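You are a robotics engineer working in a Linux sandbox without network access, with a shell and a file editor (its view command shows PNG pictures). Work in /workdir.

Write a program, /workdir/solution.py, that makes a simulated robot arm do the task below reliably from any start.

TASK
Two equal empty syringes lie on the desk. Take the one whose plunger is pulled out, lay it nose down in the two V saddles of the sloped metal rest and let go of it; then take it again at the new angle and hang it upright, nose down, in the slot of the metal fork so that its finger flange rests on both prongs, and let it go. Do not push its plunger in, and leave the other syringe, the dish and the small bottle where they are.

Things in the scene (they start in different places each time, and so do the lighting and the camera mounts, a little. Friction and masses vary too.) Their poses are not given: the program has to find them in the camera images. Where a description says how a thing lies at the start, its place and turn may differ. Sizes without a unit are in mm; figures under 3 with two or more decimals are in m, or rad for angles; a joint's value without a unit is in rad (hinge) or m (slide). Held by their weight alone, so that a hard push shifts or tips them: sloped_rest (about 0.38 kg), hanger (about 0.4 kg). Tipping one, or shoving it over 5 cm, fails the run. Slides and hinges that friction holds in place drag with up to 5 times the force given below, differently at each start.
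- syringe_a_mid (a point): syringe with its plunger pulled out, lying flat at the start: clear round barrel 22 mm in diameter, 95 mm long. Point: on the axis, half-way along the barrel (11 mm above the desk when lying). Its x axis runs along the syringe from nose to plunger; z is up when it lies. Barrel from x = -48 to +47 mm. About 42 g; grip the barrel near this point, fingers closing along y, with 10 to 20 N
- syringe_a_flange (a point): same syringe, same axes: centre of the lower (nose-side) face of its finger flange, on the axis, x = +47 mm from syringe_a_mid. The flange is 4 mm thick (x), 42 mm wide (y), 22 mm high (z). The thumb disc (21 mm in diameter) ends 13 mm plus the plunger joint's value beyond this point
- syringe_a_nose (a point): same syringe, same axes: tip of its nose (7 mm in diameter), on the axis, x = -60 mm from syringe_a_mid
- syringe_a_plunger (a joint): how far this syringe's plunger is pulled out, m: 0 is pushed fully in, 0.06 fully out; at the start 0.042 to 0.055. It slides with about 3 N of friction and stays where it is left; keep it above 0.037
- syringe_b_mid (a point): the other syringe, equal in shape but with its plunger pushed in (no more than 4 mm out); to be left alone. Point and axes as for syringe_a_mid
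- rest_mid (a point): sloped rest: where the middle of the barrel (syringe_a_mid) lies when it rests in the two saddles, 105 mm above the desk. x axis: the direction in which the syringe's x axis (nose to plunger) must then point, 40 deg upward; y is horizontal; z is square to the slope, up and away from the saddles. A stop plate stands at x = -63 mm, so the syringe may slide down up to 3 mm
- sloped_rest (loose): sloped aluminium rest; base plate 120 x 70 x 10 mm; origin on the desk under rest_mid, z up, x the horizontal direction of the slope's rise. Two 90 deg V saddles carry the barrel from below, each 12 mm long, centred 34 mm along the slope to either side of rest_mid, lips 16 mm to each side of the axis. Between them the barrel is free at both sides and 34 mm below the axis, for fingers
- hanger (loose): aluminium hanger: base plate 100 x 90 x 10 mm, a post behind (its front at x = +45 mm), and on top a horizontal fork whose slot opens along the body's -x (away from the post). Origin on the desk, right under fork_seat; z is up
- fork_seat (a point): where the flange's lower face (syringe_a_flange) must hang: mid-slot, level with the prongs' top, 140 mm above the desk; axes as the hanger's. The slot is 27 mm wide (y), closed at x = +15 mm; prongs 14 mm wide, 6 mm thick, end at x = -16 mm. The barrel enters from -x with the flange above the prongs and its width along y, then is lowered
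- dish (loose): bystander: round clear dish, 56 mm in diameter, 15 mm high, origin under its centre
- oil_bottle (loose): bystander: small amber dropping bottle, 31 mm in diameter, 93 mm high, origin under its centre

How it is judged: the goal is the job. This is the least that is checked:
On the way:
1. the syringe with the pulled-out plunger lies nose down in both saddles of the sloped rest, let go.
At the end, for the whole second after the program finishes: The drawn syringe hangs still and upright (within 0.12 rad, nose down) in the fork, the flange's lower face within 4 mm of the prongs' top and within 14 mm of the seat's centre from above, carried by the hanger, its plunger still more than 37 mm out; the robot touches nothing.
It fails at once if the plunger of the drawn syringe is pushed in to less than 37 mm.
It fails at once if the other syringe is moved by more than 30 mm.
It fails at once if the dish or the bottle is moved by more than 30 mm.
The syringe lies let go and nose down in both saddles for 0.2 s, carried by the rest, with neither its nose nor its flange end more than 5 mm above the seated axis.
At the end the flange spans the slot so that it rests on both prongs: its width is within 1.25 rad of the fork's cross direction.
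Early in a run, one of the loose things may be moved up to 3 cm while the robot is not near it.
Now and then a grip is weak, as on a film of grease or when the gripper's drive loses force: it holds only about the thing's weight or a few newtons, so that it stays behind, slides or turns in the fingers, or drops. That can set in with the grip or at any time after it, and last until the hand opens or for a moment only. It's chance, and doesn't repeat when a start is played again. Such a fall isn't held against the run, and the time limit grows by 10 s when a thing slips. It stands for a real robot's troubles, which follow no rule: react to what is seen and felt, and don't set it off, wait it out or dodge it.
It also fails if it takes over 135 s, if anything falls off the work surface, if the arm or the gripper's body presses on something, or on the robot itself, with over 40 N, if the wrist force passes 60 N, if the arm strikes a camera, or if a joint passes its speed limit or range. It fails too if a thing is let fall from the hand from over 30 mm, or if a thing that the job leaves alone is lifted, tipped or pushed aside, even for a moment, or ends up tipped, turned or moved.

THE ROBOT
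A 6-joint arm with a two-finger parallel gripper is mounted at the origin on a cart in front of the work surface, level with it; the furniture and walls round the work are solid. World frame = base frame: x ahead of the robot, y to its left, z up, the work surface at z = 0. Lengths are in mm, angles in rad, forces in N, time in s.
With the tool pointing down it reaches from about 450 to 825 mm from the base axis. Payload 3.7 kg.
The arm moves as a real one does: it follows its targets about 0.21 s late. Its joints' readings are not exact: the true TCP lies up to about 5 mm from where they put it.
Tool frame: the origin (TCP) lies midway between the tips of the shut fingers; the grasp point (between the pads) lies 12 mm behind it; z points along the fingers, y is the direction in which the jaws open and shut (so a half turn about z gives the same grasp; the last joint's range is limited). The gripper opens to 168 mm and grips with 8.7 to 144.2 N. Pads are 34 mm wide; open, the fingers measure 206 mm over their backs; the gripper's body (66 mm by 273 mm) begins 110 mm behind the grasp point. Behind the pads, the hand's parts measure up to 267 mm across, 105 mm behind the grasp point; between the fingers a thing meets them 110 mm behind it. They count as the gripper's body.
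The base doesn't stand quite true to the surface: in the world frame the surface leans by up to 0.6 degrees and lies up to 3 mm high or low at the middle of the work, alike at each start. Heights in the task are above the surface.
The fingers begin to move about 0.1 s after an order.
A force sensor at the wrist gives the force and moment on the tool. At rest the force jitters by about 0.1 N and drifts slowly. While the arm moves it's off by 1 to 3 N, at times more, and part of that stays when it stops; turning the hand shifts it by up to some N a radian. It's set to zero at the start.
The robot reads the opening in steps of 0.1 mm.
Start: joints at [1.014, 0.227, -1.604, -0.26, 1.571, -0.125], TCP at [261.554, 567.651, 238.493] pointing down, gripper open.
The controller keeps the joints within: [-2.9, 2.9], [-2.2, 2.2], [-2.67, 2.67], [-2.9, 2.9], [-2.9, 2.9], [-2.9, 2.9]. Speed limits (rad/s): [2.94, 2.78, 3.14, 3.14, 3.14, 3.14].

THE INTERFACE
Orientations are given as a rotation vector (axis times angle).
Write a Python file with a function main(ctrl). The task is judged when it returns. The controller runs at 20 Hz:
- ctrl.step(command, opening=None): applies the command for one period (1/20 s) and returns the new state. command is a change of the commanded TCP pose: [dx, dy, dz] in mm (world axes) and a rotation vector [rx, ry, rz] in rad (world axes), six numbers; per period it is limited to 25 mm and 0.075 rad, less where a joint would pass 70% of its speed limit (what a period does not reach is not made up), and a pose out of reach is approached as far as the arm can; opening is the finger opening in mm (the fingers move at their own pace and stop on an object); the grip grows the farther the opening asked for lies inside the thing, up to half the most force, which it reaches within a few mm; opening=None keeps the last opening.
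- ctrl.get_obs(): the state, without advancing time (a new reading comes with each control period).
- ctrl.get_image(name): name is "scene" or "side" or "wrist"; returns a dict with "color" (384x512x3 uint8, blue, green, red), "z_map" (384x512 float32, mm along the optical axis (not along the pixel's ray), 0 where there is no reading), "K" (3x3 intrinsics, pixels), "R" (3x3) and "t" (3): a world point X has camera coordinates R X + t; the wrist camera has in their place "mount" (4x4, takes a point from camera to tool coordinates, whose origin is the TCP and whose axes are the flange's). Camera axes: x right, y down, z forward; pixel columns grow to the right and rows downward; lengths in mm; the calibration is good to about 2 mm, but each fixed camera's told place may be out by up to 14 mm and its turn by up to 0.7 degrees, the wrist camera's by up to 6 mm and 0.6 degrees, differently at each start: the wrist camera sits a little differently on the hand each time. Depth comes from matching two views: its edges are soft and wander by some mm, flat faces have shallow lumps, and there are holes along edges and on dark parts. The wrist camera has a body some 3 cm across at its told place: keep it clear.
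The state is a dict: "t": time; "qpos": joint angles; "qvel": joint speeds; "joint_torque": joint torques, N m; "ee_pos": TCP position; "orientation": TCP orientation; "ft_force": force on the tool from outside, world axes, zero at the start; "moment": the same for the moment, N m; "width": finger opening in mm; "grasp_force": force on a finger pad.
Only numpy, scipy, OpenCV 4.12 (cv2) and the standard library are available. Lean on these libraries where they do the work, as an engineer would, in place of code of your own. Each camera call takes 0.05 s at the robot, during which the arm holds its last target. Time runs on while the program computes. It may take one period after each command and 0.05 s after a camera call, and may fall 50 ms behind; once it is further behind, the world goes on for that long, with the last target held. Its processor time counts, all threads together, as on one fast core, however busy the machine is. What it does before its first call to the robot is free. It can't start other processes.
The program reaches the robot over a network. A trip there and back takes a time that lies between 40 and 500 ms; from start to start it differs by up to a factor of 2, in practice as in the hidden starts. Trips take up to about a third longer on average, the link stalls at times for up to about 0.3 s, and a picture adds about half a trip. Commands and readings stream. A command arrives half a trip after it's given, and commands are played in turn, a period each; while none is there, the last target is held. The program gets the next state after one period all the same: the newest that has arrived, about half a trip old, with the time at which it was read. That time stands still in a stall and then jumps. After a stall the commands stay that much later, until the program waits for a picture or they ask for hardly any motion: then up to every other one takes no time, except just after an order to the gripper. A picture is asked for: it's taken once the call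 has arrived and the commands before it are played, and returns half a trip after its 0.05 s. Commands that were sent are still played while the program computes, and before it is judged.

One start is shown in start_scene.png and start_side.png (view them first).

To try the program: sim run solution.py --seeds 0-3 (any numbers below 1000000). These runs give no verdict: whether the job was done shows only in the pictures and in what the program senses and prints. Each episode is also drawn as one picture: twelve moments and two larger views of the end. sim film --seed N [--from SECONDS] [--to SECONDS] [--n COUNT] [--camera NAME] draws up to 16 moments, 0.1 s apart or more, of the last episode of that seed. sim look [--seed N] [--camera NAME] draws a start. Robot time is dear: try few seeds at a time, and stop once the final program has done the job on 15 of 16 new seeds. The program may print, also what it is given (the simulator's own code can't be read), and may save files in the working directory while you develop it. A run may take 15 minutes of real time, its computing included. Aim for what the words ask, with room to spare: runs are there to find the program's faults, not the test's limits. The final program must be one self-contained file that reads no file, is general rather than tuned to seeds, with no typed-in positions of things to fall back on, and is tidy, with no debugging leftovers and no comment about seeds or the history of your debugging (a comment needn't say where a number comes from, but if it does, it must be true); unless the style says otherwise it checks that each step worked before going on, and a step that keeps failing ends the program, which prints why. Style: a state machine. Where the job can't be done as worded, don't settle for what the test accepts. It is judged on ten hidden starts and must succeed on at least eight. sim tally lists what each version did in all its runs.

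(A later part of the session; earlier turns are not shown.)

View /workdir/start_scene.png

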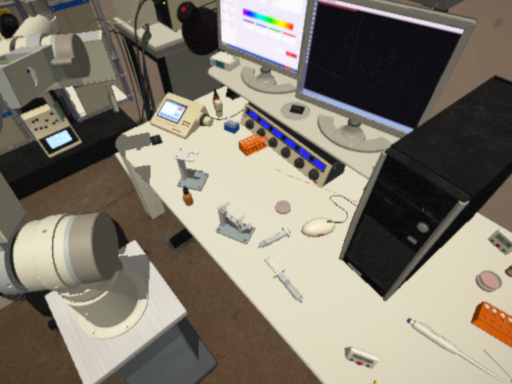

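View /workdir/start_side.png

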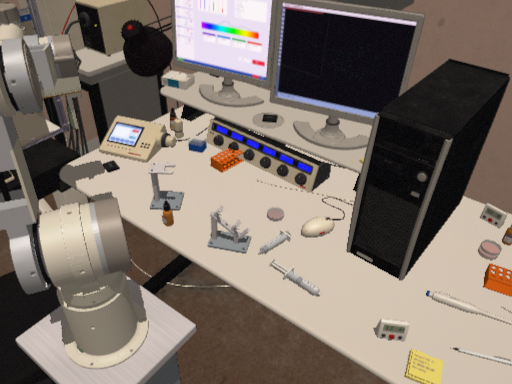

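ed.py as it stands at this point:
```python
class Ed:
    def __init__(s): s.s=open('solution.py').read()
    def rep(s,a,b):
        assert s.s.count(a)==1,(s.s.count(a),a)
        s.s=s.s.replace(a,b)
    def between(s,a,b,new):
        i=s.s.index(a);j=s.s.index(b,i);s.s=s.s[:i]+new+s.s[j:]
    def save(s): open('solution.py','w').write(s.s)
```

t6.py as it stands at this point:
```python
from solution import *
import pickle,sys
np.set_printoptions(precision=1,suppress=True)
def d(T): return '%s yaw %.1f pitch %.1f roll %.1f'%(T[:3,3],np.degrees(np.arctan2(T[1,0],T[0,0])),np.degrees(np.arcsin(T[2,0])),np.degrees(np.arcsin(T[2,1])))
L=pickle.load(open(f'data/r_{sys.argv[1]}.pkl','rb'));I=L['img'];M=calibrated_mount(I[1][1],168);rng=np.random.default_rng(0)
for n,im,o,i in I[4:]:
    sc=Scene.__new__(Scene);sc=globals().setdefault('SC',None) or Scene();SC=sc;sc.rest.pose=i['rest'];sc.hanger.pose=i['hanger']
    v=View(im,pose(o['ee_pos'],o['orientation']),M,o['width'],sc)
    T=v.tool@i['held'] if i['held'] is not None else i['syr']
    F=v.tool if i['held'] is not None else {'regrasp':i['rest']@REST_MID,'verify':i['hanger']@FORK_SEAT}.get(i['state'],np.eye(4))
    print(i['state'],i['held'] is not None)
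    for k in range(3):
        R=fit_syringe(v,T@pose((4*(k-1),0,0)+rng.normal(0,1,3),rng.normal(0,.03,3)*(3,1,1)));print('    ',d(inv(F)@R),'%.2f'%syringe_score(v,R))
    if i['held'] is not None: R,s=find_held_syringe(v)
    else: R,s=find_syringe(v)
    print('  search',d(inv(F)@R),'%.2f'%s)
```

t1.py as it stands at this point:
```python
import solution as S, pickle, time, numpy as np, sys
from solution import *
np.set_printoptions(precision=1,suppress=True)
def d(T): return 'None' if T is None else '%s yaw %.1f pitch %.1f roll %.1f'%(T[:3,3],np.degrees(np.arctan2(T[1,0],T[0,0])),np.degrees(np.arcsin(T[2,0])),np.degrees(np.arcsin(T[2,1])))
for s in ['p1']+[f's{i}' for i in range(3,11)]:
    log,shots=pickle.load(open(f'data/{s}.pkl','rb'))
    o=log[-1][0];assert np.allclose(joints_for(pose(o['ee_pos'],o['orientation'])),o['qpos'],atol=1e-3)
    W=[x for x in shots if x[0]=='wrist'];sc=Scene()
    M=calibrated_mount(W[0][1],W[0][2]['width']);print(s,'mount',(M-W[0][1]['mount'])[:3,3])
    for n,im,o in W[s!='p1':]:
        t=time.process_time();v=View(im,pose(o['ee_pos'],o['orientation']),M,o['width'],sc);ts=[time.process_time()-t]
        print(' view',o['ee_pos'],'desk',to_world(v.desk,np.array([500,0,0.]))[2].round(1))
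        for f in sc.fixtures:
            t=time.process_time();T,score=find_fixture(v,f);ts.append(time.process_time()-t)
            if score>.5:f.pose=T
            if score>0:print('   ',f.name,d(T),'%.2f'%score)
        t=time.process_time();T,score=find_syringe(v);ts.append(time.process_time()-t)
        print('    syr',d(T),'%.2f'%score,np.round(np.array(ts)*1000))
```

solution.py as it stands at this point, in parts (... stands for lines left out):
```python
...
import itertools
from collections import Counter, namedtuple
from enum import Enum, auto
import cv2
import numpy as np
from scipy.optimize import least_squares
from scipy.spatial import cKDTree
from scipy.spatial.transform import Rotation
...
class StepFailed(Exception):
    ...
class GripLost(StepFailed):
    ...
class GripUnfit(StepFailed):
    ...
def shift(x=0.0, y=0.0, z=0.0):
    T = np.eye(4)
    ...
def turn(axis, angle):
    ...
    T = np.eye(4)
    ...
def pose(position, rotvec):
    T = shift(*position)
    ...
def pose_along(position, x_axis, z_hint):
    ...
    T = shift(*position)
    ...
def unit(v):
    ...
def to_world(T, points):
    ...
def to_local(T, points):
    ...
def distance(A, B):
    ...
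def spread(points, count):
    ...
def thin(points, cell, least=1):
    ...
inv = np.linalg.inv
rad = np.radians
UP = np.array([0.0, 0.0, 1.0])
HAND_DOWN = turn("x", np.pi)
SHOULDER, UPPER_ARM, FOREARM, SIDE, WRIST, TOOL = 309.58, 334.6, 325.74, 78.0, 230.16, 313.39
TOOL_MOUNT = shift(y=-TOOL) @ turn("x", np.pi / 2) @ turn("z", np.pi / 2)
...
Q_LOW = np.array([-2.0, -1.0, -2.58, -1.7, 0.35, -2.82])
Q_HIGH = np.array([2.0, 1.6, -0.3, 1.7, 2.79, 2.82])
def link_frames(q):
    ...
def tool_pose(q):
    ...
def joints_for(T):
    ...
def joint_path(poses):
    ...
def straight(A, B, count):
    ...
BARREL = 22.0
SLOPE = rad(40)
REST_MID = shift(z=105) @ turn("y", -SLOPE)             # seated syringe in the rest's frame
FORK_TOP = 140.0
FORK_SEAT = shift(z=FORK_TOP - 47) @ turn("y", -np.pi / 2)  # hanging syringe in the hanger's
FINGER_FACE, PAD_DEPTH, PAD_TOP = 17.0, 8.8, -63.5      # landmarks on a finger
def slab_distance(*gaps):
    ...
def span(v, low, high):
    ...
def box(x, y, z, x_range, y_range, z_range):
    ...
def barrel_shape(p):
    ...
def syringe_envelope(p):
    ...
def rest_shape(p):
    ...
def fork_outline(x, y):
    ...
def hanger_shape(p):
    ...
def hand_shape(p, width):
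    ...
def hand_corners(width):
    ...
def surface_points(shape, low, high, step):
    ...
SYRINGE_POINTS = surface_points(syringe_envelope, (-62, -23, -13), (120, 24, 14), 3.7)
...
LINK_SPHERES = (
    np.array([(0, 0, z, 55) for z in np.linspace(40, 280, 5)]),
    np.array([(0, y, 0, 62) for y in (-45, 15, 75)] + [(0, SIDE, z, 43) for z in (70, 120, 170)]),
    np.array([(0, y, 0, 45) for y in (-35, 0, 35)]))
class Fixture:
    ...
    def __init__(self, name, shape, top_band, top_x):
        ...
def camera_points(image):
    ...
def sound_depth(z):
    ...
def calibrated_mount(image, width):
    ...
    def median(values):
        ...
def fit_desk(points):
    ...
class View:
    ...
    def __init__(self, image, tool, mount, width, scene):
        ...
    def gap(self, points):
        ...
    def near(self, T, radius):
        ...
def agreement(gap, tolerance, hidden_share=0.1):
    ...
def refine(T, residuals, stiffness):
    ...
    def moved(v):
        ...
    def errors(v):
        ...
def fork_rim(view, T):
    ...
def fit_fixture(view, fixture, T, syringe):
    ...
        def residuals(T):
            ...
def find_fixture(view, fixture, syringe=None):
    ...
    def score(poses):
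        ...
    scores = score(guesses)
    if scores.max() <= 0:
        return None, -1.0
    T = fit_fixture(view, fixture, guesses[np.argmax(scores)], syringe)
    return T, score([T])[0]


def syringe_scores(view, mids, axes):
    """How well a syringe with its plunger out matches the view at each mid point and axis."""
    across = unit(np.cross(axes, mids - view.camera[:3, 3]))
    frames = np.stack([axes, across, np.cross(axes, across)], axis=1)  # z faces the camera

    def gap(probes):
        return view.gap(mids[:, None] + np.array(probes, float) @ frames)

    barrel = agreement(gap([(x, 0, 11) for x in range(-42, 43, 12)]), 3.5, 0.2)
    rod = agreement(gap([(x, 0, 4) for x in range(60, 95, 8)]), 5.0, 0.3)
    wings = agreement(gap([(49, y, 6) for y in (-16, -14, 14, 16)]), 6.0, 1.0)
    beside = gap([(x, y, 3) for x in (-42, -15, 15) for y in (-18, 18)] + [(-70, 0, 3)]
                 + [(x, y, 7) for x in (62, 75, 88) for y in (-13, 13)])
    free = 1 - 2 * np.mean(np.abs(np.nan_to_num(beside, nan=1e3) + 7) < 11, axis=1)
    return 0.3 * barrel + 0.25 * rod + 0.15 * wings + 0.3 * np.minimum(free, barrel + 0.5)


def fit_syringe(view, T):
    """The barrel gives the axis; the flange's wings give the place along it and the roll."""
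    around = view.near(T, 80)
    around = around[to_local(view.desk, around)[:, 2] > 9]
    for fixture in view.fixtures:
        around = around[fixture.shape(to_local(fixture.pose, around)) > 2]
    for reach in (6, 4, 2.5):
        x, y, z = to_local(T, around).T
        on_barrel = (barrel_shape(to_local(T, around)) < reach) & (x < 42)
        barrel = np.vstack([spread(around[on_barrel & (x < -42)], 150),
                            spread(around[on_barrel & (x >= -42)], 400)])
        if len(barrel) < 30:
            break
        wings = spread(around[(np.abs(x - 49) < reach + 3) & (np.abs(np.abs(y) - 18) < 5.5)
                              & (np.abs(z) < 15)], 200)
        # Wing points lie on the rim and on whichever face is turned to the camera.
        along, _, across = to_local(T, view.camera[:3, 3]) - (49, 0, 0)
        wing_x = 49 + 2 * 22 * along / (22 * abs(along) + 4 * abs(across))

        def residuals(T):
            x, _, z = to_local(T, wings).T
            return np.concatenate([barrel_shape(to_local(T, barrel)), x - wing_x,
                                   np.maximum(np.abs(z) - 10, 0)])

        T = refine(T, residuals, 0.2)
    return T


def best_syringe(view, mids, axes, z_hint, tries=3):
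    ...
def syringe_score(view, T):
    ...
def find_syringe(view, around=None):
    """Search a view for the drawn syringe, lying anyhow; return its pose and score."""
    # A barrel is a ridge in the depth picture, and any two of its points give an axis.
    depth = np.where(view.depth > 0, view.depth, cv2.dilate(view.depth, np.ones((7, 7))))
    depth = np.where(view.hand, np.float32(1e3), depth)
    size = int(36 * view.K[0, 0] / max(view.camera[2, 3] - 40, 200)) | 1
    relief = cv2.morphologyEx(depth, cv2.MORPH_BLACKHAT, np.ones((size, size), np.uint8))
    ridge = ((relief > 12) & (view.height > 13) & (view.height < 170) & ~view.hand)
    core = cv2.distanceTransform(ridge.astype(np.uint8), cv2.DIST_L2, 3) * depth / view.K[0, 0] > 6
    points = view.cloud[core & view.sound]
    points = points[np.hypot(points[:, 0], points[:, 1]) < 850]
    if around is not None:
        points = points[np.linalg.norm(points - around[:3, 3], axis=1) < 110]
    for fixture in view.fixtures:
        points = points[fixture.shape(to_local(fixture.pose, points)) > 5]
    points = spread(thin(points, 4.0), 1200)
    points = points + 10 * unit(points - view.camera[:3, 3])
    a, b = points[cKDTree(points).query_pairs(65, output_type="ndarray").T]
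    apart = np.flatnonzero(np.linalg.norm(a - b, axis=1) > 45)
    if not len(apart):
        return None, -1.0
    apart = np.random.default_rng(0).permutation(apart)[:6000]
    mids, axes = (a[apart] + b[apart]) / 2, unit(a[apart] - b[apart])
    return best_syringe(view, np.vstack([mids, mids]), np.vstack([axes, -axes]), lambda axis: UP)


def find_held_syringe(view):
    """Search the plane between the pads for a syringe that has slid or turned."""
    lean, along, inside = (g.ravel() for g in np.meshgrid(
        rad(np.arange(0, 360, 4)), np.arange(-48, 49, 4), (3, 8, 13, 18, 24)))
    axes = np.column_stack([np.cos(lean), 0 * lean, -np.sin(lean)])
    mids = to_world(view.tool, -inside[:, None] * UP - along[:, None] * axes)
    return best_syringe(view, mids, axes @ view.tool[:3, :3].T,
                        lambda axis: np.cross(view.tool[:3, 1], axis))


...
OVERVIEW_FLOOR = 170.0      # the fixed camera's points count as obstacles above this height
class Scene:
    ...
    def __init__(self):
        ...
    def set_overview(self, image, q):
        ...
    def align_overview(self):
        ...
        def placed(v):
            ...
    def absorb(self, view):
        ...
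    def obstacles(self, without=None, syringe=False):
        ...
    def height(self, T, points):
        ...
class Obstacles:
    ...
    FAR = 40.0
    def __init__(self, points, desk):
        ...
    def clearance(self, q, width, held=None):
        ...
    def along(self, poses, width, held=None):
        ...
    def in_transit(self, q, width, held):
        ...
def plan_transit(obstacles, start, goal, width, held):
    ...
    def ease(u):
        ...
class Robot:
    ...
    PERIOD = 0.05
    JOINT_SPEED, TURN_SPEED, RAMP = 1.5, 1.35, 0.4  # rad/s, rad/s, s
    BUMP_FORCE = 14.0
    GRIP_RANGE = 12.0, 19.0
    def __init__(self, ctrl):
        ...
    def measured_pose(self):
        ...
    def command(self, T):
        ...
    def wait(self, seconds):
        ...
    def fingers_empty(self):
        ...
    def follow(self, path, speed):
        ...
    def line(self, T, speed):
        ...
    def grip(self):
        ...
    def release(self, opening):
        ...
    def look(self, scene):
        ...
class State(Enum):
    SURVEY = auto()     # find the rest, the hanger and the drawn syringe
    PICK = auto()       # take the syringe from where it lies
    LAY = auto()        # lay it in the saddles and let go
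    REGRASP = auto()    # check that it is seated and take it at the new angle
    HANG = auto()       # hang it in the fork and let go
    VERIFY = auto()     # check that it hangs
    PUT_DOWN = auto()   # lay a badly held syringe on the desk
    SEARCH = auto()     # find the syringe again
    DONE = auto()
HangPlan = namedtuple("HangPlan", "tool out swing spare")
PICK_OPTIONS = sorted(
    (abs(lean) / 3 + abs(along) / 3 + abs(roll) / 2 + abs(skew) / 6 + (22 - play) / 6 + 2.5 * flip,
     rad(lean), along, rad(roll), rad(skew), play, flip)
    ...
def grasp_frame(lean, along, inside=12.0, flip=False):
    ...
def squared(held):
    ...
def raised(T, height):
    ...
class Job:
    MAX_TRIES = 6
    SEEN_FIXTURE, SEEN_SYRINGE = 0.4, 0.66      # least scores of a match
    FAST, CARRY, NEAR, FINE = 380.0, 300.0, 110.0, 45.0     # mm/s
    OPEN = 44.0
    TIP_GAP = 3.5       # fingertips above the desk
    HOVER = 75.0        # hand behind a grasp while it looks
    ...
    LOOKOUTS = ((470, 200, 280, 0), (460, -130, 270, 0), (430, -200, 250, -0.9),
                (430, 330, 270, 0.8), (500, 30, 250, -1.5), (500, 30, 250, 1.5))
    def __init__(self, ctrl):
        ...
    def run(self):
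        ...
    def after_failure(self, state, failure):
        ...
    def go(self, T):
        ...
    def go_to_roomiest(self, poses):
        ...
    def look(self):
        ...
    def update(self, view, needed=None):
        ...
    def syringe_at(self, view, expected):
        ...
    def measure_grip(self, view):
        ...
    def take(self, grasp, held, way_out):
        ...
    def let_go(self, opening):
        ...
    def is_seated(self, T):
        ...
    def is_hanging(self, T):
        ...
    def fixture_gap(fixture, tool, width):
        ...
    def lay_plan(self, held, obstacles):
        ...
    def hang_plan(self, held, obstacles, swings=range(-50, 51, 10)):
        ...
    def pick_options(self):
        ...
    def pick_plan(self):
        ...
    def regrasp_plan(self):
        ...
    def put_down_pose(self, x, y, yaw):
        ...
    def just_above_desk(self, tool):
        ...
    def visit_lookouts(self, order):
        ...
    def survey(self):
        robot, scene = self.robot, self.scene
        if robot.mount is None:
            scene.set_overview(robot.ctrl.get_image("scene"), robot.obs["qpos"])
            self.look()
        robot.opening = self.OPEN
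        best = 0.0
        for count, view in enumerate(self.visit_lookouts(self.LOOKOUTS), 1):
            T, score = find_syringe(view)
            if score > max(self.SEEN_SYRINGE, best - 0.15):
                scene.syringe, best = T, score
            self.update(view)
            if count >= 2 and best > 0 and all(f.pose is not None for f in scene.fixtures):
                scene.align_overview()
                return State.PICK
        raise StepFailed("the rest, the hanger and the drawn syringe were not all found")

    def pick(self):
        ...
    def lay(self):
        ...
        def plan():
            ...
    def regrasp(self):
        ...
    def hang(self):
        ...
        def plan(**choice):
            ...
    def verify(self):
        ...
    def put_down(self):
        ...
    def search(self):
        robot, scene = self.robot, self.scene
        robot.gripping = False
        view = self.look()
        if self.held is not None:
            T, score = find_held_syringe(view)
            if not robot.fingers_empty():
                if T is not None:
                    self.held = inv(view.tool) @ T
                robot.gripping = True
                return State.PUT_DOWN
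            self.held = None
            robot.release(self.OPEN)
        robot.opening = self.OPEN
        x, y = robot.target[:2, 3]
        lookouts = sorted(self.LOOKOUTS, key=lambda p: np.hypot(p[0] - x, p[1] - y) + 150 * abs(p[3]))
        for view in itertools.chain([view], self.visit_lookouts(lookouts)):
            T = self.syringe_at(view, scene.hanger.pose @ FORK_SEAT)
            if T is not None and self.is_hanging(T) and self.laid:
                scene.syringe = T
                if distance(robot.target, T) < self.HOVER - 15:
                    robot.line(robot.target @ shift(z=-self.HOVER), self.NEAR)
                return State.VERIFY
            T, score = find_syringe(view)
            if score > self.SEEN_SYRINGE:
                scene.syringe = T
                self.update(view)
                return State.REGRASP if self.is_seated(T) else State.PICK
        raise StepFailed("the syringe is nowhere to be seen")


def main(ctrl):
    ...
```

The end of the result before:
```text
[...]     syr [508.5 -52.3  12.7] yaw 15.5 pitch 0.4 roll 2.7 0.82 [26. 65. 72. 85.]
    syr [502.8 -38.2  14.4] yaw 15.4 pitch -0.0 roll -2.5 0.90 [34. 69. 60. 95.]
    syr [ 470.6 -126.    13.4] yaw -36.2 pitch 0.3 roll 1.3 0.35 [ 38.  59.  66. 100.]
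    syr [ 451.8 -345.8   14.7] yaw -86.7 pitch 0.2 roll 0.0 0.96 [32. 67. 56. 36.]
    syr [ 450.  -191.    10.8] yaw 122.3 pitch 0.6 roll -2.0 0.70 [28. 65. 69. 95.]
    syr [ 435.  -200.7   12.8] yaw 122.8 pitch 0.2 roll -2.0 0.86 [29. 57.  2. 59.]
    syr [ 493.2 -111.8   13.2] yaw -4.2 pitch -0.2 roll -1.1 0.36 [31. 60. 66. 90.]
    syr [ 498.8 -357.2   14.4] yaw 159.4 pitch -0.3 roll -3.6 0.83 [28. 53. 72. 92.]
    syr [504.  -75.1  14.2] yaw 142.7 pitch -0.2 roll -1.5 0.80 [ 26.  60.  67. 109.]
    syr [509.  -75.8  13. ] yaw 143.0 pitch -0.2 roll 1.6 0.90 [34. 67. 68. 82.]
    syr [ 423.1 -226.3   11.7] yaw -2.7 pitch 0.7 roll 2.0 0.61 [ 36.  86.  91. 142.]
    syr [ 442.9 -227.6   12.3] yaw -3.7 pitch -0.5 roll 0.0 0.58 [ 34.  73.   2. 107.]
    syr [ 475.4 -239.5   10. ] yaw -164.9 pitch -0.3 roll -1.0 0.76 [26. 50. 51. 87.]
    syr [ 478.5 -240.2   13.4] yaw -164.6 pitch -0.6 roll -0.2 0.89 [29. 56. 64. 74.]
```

```bash
cd /workdir; python3 - <<'E'
from ed import *
e=Ed()
e.between('def syringe_scores','def fit_syringe','''def probe_gaps(view, mids, axes):
    """For guessed syringes, a function that gives the gaps at probes (x along, z to camera)."""
    across = unit(np.cross(axes, mids - view.camera[:3, 3]))
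    frames = np.stack([axes, across, np.cross(axes, across)], axis=1)
    return lambda probes: view.gap(mids[:, None] + np.array(probes, float) @ frames)


def emptiness(gap):
    """How free of surfaces some probes are, -1 to 1."""
    return 1 - 2 * np.mean(np.abs(np.nan_to_num(gap, nan=1e3) + 7) < 11, axis=1)


def syringe_scores(view, mids, axes):
    """How well a syringe with its plunger out matches the view at each mid point and axis."""
    gap = probe_gaps(view, mids, axes)
    barrel = agreement(gap([(x, 0, 11) for x in range(-42, 43, 12)]), 3.5, 0.2)
    rod = agreement(gap([(x, 0, 4) for x in range(60, 95, 8)]), 5.0, 0.3)
    wings = agreement(gap([(49, y, 6) for y in (-16, -14, 14, 16)]), 6.0, 1.0)
    free = emptiness(gap([(x, y, 3) for x in (-42, -15, 15) for y in (-18, 18)] + [(-70, 0, 3)]
                         + [(x, y, 7) for x in (62, 75, 88) for y in (-13, 13)]))
    return 0.3 * barrel + 0.25 * rod + 0.15 * wings + 0.3 * np.minimum(free, barrel + 0.5)


''')
e.between('    apart = np.random.default_rng','def find_held','''    apart = np.random.default_rng(0).permutation(apart)[:12000]
    mids, axes = (a[apart] + b[apart]) / 2, unit(a[apart] - b[apart])
    # Keep the lines that look most like a barrel, then try the syringe all along them.
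    gap = probe_gaps(view, mids, axes)
    likeness = (agreement(gap([(x, y, z) for x in (-32, -11, 11, 32)
                               for y, z in ((0, 11), (-6, 9), (6, 9))]), 3.0, 0.5)
                + emptiness(gap([(x, y, 3) for x in (-20, 0, 20) for y in (-18, 18)])))
    kept = np.argsort(-likeness)[:200]
    mids, axes = np.tile(mids[kept], (2, 1)), np.vstack([axes[kept], -axes[kept]])
    slides = np.arange(-28, 29, 3.5)
    return best_syringe(view, np.vstack([mids + slide * axes for slide in slides]),
                        np.tile(axes, (len(slides), 1)), lambda axis: UP)


''')
e.rep('''            T, score = find_syringe(view)
            if score > self.SEEN_SYRINGE:
''','''            T, score = find_syringe(view)
            if score < self.SEEN_SYRINGE:
                T = self.syringe_at(view, scene.rest.pose @ REST_MID)
            if T is not None:
''')
e.save()
E
OPENBLAS_NUM_THREADS=1 python3 t6.py 34b4 | grep -v '^   '; OPENBLAS_NUM_THREADS=1 python3 t1.py | grep syr
```

```text
pick False
  search [ 451.2 -257.9   13.2] yaw 41.6 pitch 0.0 roll 0.4 0.88
pick True
  search [ 0.9 -0.7 -7.6] yaw 0.6 pitch -0.3 roll -0.5 0.87
lay True
  search [ 0.9 -0.9 -7.6] yaw 0.4 pitch -0.4 roll -0.9 0.88
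lay True
  search [ 0.9 -0.8 -7.6] yaw 0.5 pitch -0.4 roll -1.0 0.87
regrasp False
  search [54.3 -0.9 -4.3] yaw 179.5 pitch 7.2 roll -0.3 0.44
regrasp True
  search [ -3.2  -0.5 -13.3] yaw -0.3 pitch -27.0 roll -0.3 0.92
hang True
  search [ -3.4  -0.5 -13.3] yaw -0.3 pitch -27.0 roll -0.3 0.90
hang True
  search [ -3.3  -0.7 -13.2] yaw 0.1 pitch -26.9 roll 0.1 0.87
verify False
  search [  44.9  596.5 -525.5] yaw -69.2 pitch -36.1 roll -52.2 0.74
    syr [746.6 250.1  30.1] yaw -20.2 pitch -2.2 roll -0.0 0.27 [31. 51. 55. 94.]
    syr [739.7 228.8  30. ] yaw -32.8 pitch -1.2 roll -0.1 0.27 [ 26.  56.  74. 115.]
    syr [836.9 119.7  86.5] yaw 86.6 pitch 1.4 roll -29.8 0.49 [ 30.   2.  61. 135.]
    syr [839.2 155.   86.4] yaw -91.5 pitch 1.0 roll 28.9 0.40 [ 29.   4.  66. 142.]
    syr [ 618.  -135.8   11. ] yaw 7.8 pitch 0.4 roll 1.8 0.45 [32. 76. 83. 93.]
    syr [727.6 250.   30. ] yaw -0.5 pitch 0.3 roll -2.1 0.42 [ 27.  54.  65. 109.]
    syr [767.3 234.2  32.5] yaw -8.4 pitch -4.2 roll -40.7 0.22 [ 23.  51.  68. 128.]
    syr [685.1 506.4  72.4] yaw 87.6 pitch 13.2 roll -7.7 0.33 [27. 56. 62. 77.]
    syr [835.7  77.1  90.5] yaw 87.0 pitch 0.5 roll 0.0 0.51 [ 25.  54.  66. 131.]
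    syr [ 452.2 -255.5   12.3] yaw 41.1 pitch -0.0 roll 0.2 0.90 [31. 67. 50. 49.]
    syr [ 451.4 -257.3   13.4] yaw 41.3 pitch 0.2 roll 1.8 0.92 [35. 65.  1. 92.]
    syr [ 451.8 -257.4   13.6] yaw 41.1 pitch 0.3 roll 0.0 0.90 [49. 60.  1. 83.]
    syr [ 525.  -216.8   11.1] yaw -97.1 pitch -0.3 roll -0.2 0.57 [ 32.  88.  74. 103.]
    syr [ 508.5 -219.7   13.7] yaw -97.8 pitch 0.0 roll -0.2 0.93 [30. 58.  2. 71.]
    syr [508.5 -52.3  12.7] yaw 15.5 pitch 0.2 roll 2.7 0.82 [ 35.  68.  72. 103.]
    syr [502.6 -38.3  14.4] yaw 15.4 pitch 0.1 roll -2.2 0.89 [31. 65. 62. 99.]
    syr [ 446.5 -108.1   12.7] yaw -37.2 pitch 2.3 roll 0.0 0.36 [31. 67. 68. 98.]
    syr [ 451.8 -345.8   14.7] yaw -86.7 pitch 0.2 roll -0.0 0.96 [31. 67. 67. 50.]
    syr [ 450.  -191.    10.9] yaw 122.3 pitch 0.8 roll -2.0 0.70 [ 32.  69.  77. 102.]
    syr [ 435.1 -200.6   12.7] yaw 122.6 pitch 0.1 roll -2.8 0.88 [ 31.  58.   2. 104.]
    syr [ 493.  -111.8   13.2] yaw -4.2 pitch -0.2 roll -1.3 0.27 [ 30.  65.  73. 100.]
    syr [ 498.6 -357.3   14.6] yaw 159.6 pitch -0.2 roll -4.0 0.84 [33. 57. 67. 85.]
    syr [504.  -75.   14.2] yaw 142.7 pitch -0.2 roll -1.1 0.80 [ 30.  65.  77. 113.]
    syr [509.  -75.8  13. ] yaw 143.0 pitch -0.2 roll 1.5 0.90 [32. 66. 61. 79.]
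    syr [ 423.1 -226.3   11.7] yaw -2.4 pitch 0.8 roll 1.8 0.61 [ 29.  66.  73. 105.]
    syr [ 426.8 -226.5   12.4] yaw -3.6 pitch 0.0 roll 0.7 0.81 [29. 58.  2. 99.]
    syr [ 475.5 -239.5    9.9] yaw -164.9 pitch -0.2 roll -1.0 0.76 [ 30.  70.  70. 102.]
    syr [ 478.5 -240.2   13.4] yaw -164.6 pitch -0.6 roll -0.1 0.89 [34. 47. 55. 60.]
```

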